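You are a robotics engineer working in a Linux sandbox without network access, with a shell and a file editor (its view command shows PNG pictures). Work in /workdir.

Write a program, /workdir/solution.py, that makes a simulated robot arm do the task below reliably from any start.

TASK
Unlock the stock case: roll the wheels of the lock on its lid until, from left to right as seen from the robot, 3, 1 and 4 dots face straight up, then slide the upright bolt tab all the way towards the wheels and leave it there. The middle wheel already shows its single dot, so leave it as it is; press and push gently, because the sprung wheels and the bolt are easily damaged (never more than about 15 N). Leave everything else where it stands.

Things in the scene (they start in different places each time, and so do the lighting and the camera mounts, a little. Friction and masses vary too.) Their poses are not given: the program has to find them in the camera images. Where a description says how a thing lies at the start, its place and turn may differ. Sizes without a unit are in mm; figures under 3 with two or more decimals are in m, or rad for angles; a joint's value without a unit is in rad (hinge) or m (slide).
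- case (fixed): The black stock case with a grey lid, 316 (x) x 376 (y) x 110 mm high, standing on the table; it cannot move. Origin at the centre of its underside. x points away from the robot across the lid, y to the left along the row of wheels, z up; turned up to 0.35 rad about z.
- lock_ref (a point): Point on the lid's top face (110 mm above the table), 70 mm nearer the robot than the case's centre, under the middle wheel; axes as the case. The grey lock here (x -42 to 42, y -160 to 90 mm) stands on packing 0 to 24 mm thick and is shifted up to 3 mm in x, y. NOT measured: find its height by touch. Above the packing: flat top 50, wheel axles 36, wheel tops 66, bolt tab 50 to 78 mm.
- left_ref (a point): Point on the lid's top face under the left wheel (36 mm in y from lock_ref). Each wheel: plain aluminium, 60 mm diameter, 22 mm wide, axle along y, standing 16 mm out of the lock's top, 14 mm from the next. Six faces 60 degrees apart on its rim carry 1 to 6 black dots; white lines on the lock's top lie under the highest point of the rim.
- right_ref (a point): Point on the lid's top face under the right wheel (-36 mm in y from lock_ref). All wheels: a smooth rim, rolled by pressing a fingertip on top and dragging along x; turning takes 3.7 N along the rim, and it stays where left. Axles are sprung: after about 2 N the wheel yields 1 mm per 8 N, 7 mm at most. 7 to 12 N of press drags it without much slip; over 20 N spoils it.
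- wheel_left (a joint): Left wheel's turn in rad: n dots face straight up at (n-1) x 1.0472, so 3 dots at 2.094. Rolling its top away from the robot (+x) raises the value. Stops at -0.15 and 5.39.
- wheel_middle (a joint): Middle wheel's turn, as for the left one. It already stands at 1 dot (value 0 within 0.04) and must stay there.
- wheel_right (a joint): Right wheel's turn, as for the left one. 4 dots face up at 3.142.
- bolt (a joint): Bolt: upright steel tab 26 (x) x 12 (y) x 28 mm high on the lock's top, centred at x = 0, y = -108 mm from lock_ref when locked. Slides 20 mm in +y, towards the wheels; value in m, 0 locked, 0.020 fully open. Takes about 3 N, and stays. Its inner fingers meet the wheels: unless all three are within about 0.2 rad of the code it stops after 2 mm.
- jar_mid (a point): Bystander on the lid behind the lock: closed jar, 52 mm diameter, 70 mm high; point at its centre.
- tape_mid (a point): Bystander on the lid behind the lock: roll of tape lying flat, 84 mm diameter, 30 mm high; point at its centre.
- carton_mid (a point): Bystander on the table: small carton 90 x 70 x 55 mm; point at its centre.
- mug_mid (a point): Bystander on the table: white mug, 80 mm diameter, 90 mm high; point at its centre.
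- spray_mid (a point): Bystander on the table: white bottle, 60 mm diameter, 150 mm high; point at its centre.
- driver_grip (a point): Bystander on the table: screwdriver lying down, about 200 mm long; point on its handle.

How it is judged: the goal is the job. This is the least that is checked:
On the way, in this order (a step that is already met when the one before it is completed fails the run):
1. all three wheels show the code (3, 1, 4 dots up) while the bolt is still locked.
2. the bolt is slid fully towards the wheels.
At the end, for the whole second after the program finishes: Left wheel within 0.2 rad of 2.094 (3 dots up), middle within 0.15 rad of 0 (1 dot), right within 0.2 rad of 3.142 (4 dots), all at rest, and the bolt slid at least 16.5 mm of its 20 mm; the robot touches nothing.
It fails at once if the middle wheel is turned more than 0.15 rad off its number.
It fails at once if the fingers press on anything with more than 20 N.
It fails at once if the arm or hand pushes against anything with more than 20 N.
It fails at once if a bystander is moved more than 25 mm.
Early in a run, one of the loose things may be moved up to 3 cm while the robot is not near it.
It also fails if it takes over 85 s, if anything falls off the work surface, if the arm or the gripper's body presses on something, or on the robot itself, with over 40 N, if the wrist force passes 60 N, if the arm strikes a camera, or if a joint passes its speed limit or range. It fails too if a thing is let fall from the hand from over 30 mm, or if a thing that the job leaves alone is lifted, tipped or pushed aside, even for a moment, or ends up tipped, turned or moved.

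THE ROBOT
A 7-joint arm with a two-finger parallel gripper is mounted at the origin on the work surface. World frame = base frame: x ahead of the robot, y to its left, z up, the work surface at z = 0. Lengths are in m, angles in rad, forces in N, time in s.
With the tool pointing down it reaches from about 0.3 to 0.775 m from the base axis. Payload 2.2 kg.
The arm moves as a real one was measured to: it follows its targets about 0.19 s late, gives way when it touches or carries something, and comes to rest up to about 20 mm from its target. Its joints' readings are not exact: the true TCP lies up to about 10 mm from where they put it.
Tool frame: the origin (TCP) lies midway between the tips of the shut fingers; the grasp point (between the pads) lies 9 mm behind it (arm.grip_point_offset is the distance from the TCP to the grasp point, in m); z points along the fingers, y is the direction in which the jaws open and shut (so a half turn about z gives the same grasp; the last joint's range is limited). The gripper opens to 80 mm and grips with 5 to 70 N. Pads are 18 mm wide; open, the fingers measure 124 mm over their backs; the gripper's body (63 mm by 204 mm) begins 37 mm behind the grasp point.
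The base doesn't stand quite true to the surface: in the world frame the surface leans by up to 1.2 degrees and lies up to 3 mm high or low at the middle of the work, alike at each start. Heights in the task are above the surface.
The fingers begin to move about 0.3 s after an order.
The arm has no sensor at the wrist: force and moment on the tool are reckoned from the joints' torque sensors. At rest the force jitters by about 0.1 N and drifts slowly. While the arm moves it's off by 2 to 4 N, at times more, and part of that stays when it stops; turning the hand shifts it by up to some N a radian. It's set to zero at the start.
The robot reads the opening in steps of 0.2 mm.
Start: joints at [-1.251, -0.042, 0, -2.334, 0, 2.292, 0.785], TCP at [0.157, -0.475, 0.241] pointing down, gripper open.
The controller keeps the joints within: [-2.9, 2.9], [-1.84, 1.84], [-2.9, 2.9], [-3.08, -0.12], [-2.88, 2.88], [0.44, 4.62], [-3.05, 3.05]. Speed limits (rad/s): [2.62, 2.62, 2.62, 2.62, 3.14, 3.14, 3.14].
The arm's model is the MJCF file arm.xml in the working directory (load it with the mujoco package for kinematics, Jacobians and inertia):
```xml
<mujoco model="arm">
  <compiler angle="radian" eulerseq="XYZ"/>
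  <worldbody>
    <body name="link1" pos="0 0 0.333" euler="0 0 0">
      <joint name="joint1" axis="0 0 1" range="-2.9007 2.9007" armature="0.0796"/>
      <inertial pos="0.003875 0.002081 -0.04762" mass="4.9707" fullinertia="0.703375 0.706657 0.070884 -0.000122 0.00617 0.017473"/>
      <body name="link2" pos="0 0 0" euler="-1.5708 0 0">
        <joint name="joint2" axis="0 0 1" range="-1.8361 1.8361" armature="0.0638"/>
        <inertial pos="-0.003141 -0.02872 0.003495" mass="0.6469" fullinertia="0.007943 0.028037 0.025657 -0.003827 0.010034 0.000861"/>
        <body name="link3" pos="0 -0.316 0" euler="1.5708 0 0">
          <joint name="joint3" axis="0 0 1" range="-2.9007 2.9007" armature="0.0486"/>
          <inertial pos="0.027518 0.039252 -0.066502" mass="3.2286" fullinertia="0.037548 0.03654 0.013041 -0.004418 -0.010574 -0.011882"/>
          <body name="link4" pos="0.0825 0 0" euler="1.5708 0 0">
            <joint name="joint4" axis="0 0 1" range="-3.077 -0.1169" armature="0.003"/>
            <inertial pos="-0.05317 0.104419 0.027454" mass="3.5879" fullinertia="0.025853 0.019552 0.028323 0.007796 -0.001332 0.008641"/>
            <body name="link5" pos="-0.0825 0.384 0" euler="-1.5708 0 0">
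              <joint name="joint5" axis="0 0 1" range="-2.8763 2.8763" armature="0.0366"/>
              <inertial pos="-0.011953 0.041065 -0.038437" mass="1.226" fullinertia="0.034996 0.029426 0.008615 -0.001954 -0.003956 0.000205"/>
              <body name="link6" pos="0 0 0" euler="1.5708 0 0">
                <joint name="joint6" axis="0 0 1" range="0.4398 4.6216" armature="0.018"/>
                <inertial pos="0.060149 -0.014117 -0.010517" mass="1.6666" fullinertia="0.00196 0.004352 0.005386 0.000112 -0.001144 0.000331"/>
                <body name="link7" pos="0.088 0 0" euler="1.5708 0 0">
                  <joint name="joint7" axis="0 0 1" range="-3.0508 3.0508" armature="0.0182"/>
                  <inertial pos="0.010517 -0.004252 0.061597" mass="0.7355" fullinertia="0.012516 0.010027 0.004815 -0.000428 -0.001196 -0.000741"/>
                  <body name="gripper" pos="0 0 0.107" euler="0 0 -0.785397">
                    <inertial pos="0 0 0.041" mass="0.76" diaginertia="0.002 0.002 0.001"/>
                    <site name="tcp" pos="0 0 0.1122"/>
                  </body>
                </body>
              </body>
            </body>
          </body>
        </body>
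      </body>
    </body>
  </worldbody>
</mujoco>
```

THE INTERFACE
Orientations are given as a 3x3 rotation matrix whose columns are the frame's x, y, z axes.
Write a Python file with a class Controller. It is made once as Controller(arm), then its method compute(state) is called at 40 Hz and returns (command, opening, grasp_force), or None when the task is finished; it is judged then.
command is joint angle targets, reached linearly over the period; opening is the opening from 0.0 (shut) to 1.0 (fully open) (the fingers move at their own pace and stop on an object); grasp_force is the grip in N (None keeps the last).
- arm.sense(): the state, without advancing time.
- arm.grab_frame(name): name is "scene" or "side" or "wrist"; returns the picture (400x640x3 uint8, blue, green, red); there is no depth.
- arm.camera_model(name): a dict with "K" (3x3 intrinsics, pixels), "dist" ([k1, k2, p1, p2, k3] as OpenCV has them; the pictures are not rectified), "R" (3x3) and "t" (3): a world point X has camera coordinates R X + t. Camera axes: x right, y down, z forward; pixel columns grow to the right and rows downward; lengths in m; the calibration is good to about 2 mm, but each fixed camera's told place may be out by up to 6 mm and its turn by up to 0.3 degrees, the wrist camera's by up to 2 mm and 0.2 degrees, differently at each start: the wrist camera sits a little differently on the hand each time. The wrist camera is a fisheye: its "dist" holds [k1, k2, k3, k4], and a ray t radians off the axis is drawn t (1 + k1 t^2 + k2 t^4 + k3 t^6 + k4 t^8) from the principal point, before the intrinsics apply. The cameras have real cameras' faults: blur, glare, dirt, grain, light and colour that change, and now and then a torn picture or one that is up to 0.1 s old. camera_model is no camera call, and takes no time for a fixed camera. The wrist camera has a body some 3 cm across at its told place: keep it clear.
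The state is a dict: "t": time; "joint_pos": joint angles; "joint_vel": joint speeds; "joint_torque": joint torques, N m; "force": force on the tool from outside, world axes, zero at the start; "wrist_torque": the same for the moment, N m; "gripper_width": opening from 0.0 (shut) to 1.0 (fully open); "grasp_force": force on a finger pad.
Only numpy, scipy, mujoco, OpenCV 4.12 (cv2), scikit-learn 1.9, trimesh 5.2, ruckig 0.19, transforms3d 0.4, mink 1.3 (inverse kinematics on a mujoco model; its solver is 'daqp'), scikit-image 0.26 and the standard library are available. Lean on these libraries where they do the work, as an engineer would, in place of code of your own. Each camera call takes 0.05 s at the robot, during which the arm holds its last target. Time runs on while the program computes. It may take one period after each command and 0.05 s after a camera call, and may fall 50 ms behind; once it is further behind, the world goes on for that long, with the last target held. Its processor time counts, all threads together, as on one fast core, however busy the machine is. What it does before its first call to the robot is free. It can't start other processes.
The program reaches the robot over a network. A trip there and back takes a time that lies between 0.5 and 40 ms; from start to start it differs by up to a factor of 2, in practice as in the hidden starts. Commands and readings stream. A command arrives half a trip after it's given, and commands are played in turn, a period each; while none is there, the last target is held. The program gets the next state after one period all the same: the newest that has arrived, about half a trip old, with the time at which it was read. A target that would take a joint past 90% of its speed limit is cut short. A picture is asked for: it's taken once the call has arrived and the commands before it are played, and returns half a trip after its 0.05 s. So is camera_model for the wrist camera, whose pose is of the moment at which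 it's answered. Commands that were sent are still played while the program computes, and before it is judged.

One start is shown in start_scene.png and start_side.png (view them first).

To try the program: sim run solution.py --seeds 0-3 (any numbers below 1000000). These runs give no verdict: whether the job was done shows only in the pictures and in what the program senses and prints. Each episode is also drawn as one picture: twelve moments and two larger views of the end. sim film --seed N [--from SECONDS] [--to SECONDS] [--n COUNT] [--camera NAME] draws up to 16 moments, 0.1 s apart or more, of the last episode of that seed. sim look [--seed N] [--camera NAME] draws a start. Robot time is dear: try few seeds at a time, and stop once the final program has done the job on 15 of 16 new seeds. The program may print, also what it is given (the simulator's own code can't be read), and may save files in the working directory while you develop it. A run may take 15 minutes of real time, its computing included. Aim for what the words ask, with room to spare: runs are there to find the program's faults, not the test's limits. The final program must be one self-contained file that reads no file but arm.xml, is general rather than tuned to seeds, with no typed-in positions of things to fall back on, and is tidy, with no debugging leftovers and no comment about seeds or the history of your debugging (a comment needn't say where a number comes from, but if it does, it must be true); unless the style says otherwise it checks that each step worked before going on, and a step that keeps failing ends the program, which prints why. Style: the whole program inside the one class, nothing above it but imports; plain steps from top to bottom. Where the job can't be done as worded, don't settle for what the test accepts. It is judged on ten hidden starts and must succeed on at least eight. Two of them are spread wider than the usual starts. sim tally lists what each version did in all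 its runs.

View /workdir/start_scene.png

View /workdir/start_side.png

```bash
cd /workdir; ls -la; sim --help; sim run --help; sim film --help; sim look --help; nproc; cat arm.xml | head -5
```

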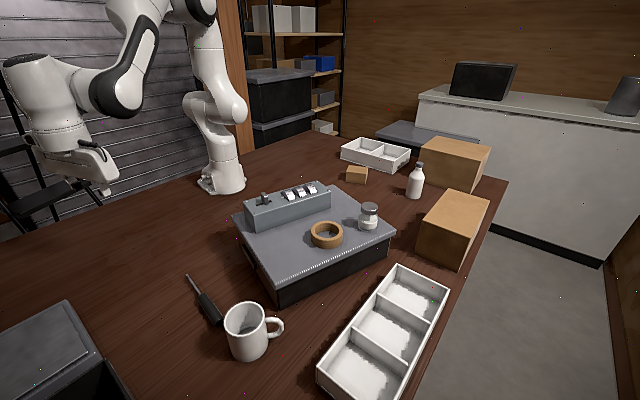

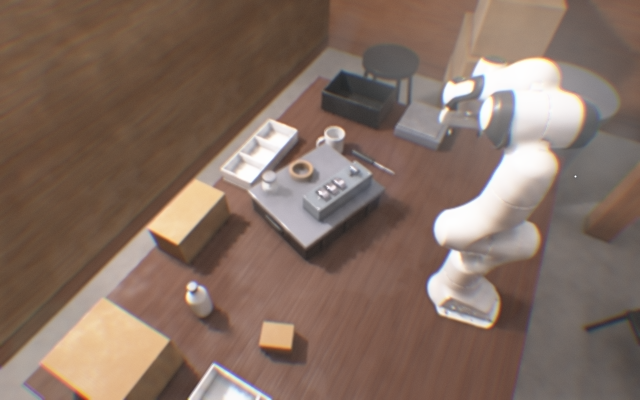

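```text
total 656
drwxr-xr-x  3 agent agent   4096 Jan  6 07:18 .
drwxr-xr-x 23 root  root    4096 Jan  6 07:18 ..
-rw-r--r--  1 agent agent   2541 Jan  1  1970 arm.xml
drwxr-xr-x  2 agent agent   4096 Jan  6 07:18 pics
-rw-r--r--  1 agent agent 346580 Jan  1  1970 start_scene.png
-rw-r--r--  1 agent agent 304081 Jan  1  1970 start_side.png
usage: sim [-h] {run,look,film,tally} ...

positional arguments:
  {run,look,film,tally}

options:
  -h, --help            show this help message and exit
usage: sim run [-h] [--seeds SEEDS] [--film] program

positional arguments:
  program

options:
  -h, --help     show this help message and exit
  --seeds SEEDS
  --film
usage: sim film [-h] [--seed SEED] [--from START] [--to STOP] [--n N]
                [--camera CAMERA]

options:
  -h, --help       show this help message and exit
  --seed SEED
  --from START
  --to STOP
  --n N
  --camera CAMERA
usage: sim look [-h] [--seed SEED] [--camera CAMERA]

options:
  -h, --help       show this help message and exit
  --seed SEED
  --camera CAMERA
4
<mujoco model="arm">
  <compiler angle="radian" eulerseq="XYZ"/>
  <worldbody>
    <body name="link1" pos="0 0 0.333" euler="0 0 0">
      <joint name="joint1" axis="0 0 1" range="-2.9007 2.9007" armature="0.0796"/>
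```

```bash
cd /workdir; for s in 0 1 2 3; do sim look --seed $s; done; sim look --seed 0 --camera wrist; ls pics; sim tally; which python python3; python3 -c "import cv2,mujoco;print(cv2.__version__,mujoco.__version__)"; python3 -c "import matplotlib"
```

```text
picture: /workdir/pics/look_1.png
picture: /workdir/pics/look_2.png
picture: /workdir/pics/look_3.png
picture: /workdir/pics/look_4.png
picture: /workdir/pics/look_5.png
look_1.png
look_2.png
look_3.png
look_4.png
look_5.png
no runs yet
/bin/python
/bin/python3
4.12.0 3.10.0
Traceback (most recent call last):
  File "<string>", line 1, in <module>
    import matplotlib
ModuleNotFoundError: No module named 'matplotlib'
```

View /workdir/pics/look_1.png

View /workdir/pics/look_2.png

View /workdir/pics/look_3.png

View /workdir/pics/look_5.png

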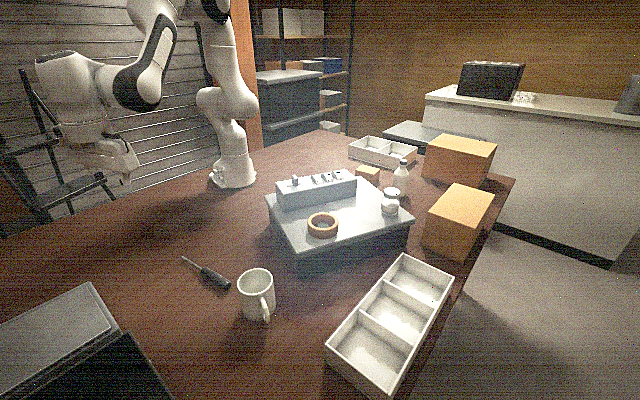

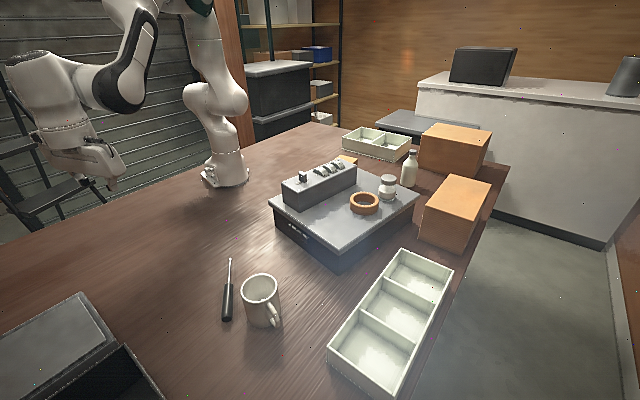

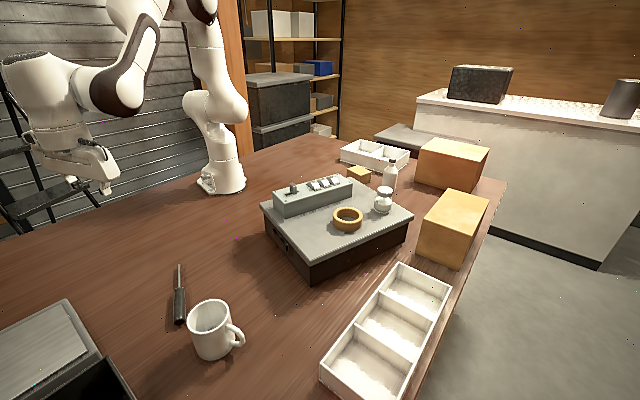

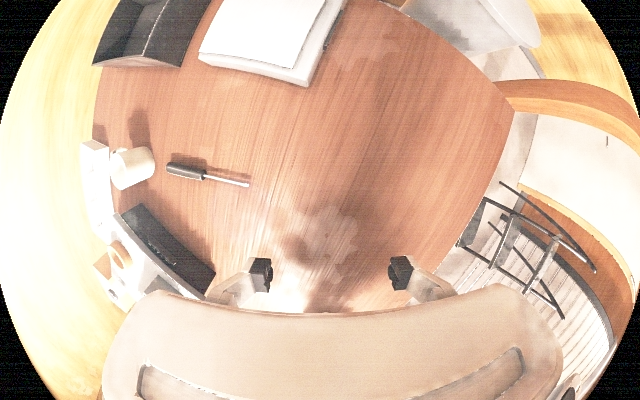

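```bash
cd /workdir; mkdir -p dev data; cat > dev/p0.py <<'E'
import numpy as np, cv2, pickle, mujoco
class Controller:
    def __init__(s, arm):
        s.arm=arm
        np.set_printoptions(precision=4,suppress=True)
        print([a for a in dir(arm) if not a.startswith('_')], arm.grip_point_offset)
        st=arm.sense(); print(st)
        m=mujoco.MjModel.from_xml_path('arm.xml'); d=mujoco.MjData(m)
        d.qpos[:]=st['joint_pos']; mujoco.mj_forward(m,d)
        p=d.site_xpos[0]; R=d.site_xmat[0].reshape(3,3); print(p,R)
        out={}
        for n in ['scene','side','wrist']:
            c=arm.camera_model(n); print(n,c); 
            C=-np.array(c['R']).T@c['t']; print('centre',C)
            out[n]=(c,arm.grab_frame(n))
        print('in tool', R.T@(C-p), R.T@np.array(c['R']).T)
        pickle.dump(out,open('data/p0.pkl','wb'))
    def compute(s,state): return None
E
sim run dev/p0.py --seeds 0; ls data pics
```

```text
seed 0: ran (1.47 s)
  peaks (forces smoothed over 0.04 s; joint_speed as a share of its limit): {'wrist_N': 0.09, 'joint_speed': 0.0}
  printed:
    ['PlanningError', 'camera_model', 'grab_frame', 'grip_point_offset', 'sense'] 0.0088
    {'t': 0.0, 'joint_pos': array([-1.2511, -0.0383,  0.0001, -2.3345, -0.    ,  2.2926,  0.7854]), 'joint_vel': array([-0.0011,  0.0007, -0.0009,  0.0006,  0.0007,  0.0014, -0.0001]), 'joint_torque': array([ -0.382 , -27.4194,  -0.3778,  20.9417,   0.4673,   2.3734,
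             0.0587]), 'force': array([0., 0., 0.]), 'wrist_torque': array([-0.0015, -0.001 , -0.0022]), 'grasp_force': 0.0, 'gripper_width': 0.9996521739130435}
    [ 0.1571 -0.4743  0.2394] [[ 0.3144 -0.9493 -0.0011]
     [-0.9493 -0.3144  0.0035]
     [-0.0037 -0.     -1.    ]]
    scene {'K': array([[275.2222,   0.    , 319.5   ],
           [  0.    , 275.2222, 199.5   ],
           [  0.    ,   0.    ,   1.    ]]), 'dist': array([-0.0033,  0.0014,  0.    ,  0.    ,  0.    ]), 'R': array([[ 0.7684,  0.6398,  0.0157],
           [ 0.3429, -0.3909, -0.8542],
           [-0.5403,  0.6617, -0.5198]]), 't': array([-0.3617, -0.0814,  1.2377])}
    centre [ 0.9746 -0.6194  0.5795]
    side {'K': array([[393.54,   0.  , 316.42],
           [  0.  , 393.06, 202.01],
           [  0.  ,   0.  ,   1.  ]]), 'dist': array([-0.0525,  0.0642,  0.0005,  0.0004, -0.0226]), 'R': array([[-0.8908, -0.4541, -0.0153],
           [-0.3397,  0.688 , -0.6413],
           [ 0.3018, -0.5661, -0.7671]]), 't': array([0.4391, 0.2746, 1.2616])}
    centre [0.1037 0.7247 1.1506]
    wrist {'K': array([[178.9   ,   0.    , 319.7133],
           [  0.    , 178.9   , 202.7667],
           [  0.    ,   0.    ,   1.    ]]), 'dist': array([ 0.072 , -0.0275,  0.0027, -0.0004]), 'R': array([[-0.9489, -0.3156,  0.0002],
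           [-0.2929,  0.881 ,  0.3716],
           [-0.1174,  0.3526, -0.9284]]), 't': array([0.006 , 0.4155, 0.5218])}
    centre [ 0.1886 -0.5481  0.33  ]
    in tool [ 0.0797 -0.0068 -0.0909] [[ 0.0013 -0.9297 -0.3682]
     [ 1.      0.0011  0.0006]
     [-0.0002 -0.3682  0.9297]]
1 run
data:
p0.pkl

pics:
look_1.png
look_2.png
look_3.png
look_4.png
look_5.png
```

```bash
cd /workdir; cat > dev/w0.py <<'E'
import numpy as np, cv2, pickle
o=pickle.load(open('data/p0.pkl','rb'))
ims=[]
for n in ['scene','side']:
    c,im=o[n]
    xs=np.arange(0.1,1.0,0.002); ys=np.arange(-0.5,0.5,0.002)
    X,Y=np.meshgrid(xs,ys,indexing='ij')
    P=np.stack([X,Y,np.full_like(X,0.11)],-1).reshape(-1,3)
    uv,_=cv2.projectPoints(P,cv2.Rodrigues(c['R'])[0],c['t'],c['K'],c['dist'])
    uv=uv.reshape(*X.shape,2).astype(np.float32)
    ims.append(cv2.remap(im,uv,None,cv2.INTER_LINEAR))
cv2.imwrite('pics/t.png',np.hstack(ims))
E
python dev/w0.py
```

View /workdir/pics/t.png

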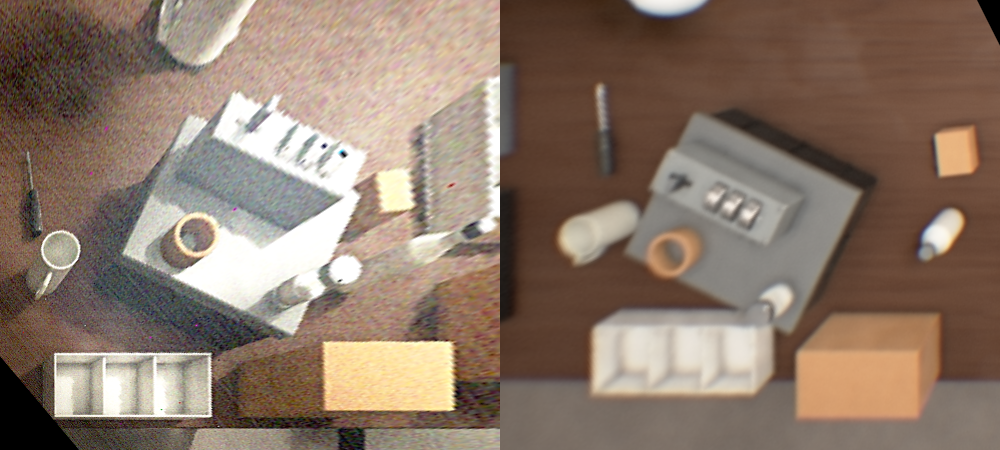

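```bash
cd /workdir; cat > dev/base.py <<'E'
import numpy as np, cv2, pickle, mujoco, mink, time, glob
from scipy.spatial.transform import Rotation
class Controller:
    DT=0.025
    def __init__(s, arm):
        s.arm=arm
        np.set_printoptions(precision=4,suppress=True)
        s.model=mujoco.MjModel.from_xml_path('arm.xml'); s.data=mujoco.MjData(s.model)
        s.cfg=mink.Configuration(s.model)
        s.task=mink.FrameTask('tcp','site',1.0,1.0)
        s.post=mink.PostureTask(s.model,1e-3)
        s.post.set_target(np.array([0,0,0,-2.2,0,2.2,0.785]))
        s.log=[]; s.frames=[]; s.opening=0.0; s.tag=''
        s.script=s.run()
    def compute(s,state):
        s.state=state
        q=next(s.script,None)
        if q is None:
            n=len(glob.glob('data/%s_*.pkl'%s.NAME))
            pickle.dump(dict(log=s.log,frames=s.frames,case=s.case),open('data/%s_%d.pkl'%(s.NAME,n),'wb')); print('saved',n)
            return None
        s.log.append(dict(state,cmd=q.copy(),tag=s.tag))
        return q,s.opening,40.0
    def fk(s,q):
        s.data.qpos[:]=q; mujoco.mj_kinematics(s.model,s.data)
        return s.data.site_xpos[0].copy(), s.data.site_xmat[0].reshape(3,3).copy()
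    def ik(s,p,R,n=3):
        s.task.set_target(mink.SE3.from_rotation_and_translation(mink.SO3.from_matrix(R),p))
        for _ in range(n):
            s.cfg.integrate_inplace(mink.solve_ik(s.cfg,[s.task,s.post],1.0,'daqp',1e-6),1.0)
        return s.cfg.q.copy()
    def snap(s,name='wrist'):
        im=s.arm.grab_frame(name); c=s.arm.camera_model(name); st=s.arm.sense()
        s.frames.append(dict(name=name,im=im,cam=c,st=st,tag=s.tag)); return im,c
    def find_case(s):
        res=0.004; n=300; mid=np.array([0.55,0.0])
        g=(np.arange(n)-n/2)*res
        X,Y=np.meshgrid(g+mid[0],g+mid[1],indexing='ij')
        P=np.stack([X,Y,np.full_like(X,0.11)],-1).reshape(-1,3)
        tops=[]
        for name in ('scene','side'):
            im,c=s.snap(name)
            Q=P@c['R'].T+c['t']; uv=(Q[:,:2]/Q[:,2:])@c['K'][:2,:2].T+c['K'][:2,2]
            gray=np.log(cv2.GaussianBlur(im[:,:,0],(0,0),1.0).astype(np.float32)+20)
            tops.append(cv2.remap(gray,uv.reshape(n,n,2).astype(np.float32),None,cv2.INTER_LINEAR,borderMode=cv2.BORDER_REPLICATE))
        tops=np.dstack(tops); best=(-9,)
        a,b=int(round(0.158/res)),int(round(0.188/res))
        for yaw in np.arange(-0.8,0.8,0.025):
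            M=cv2.getRotationMatrix2D((n/2,n/2),-np.degrees(yaw),1)
            t=cv2.warpAffine(tops,M,(n,n),borderMode=cv2.BORDER_REPLICATE)
            gx=cv2.blur(np.tanh(cv2.Sobel(t,-1,0,1)*1.0).sum(2),(2*b,3)); gy=cv2.blur(np.tanh(cv2.Sobel(t,-1,1,0)*1.0).sum(2),(3,2*a))
            sc=gx[:-2*a,b:-b]-gx[2*a:,b:-b]+gy[a:-a,:-2*b]-gy[a:-a,2*b:]
            i,j=np.unravel_index(sc.argmax(),sc.shape)
            if sc[i,j]>best[0]:
                u=np.array([i+a-n/2,j+b-n/2])*res; c,sn=np.cos(yaw),np.sin(yaw)
                best=(sc[i,j]/1,mid+np.array([[c,-sn],[sn,c]])@u,yaw)
        return best
    def move(s,p,R,T):
        p0,R0=s.p,s.R; rv=Rotation.from_matrix(R@R0.T).as_rotvec(); n=int(T/s.DT)
        for i in range(1,n+1):
            u=i/n; u=u**3*(10-15*u+6*u*u)
            s.p=p0+u*(p-p0); s.R=Rotation.from_rotvec(u*rv).as_matrix()@R0
            s.q=s.ik(s.p,s.R,2); yield s.q
    def wait(s,T):
        for _ in range(int(T/s.DT)): yield s.q
    def start(s):
        s.q=s.state['joint_pos'].copy(); s.cfg.update(s.q); s.p,s.R=s.fk(s.q)
        s.case=s.find_case(); print(s.case)
        _,c,yaw=s.case
        s.Rc=Rotation.from_euler('z',yaw).as_matrix(); s.ref=np.r_[c,0.11]+s.Rc@[-0.07,0,0]
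        s.Rd=s.Rc@np.diag([1.,-1,-1])
E
cat dev/base.py > dev/p1.py; cat >> dev/p1.py <<'E'
    NAME='p1'
    def run(s):
        s.start()
        yield from s.move(s.ref+s.Rc@[-0.04,0,0.22],s.Rd,2.5)
        for k,o in enumerate([[-0.04,0,0.22],[-0.06,0,0.125],[0,0.0,0.125]]):
            s.tag='h%d'%k
            if k: yield from s.move(s.ref+s.Rc@o,s.Rd,1.0)
            yield from s.wait(0.6)
            im,c=s.snap()
            p,R=s.fk(s.state['joint_pos']); C=-c['R'].T@c['t']
            print(s.state['t'],'err',p-s.p,Rotation.from_matrix(R@s.R.T).as_rotvec(),'F',s.state['force'],'cam',R.T@(C-p))
E
python - <<'E'
import sys,pickle,time; sys.path.insert(0,'dev')
import base
o=pickle.load(open('data/p0.pkl','rb'))
s=base.Controller.__new__(base.Controller); s.snap=lambda n:(o[n][1],o[n][0])
t=time.time();print(s.find_case(),time.time()-t)
E
```

```text
(np.float32(4.916708), array([ 0.54664234, -0.01614702]), np.float64(-0.44999999999999973)) 0.22583436965942383
```

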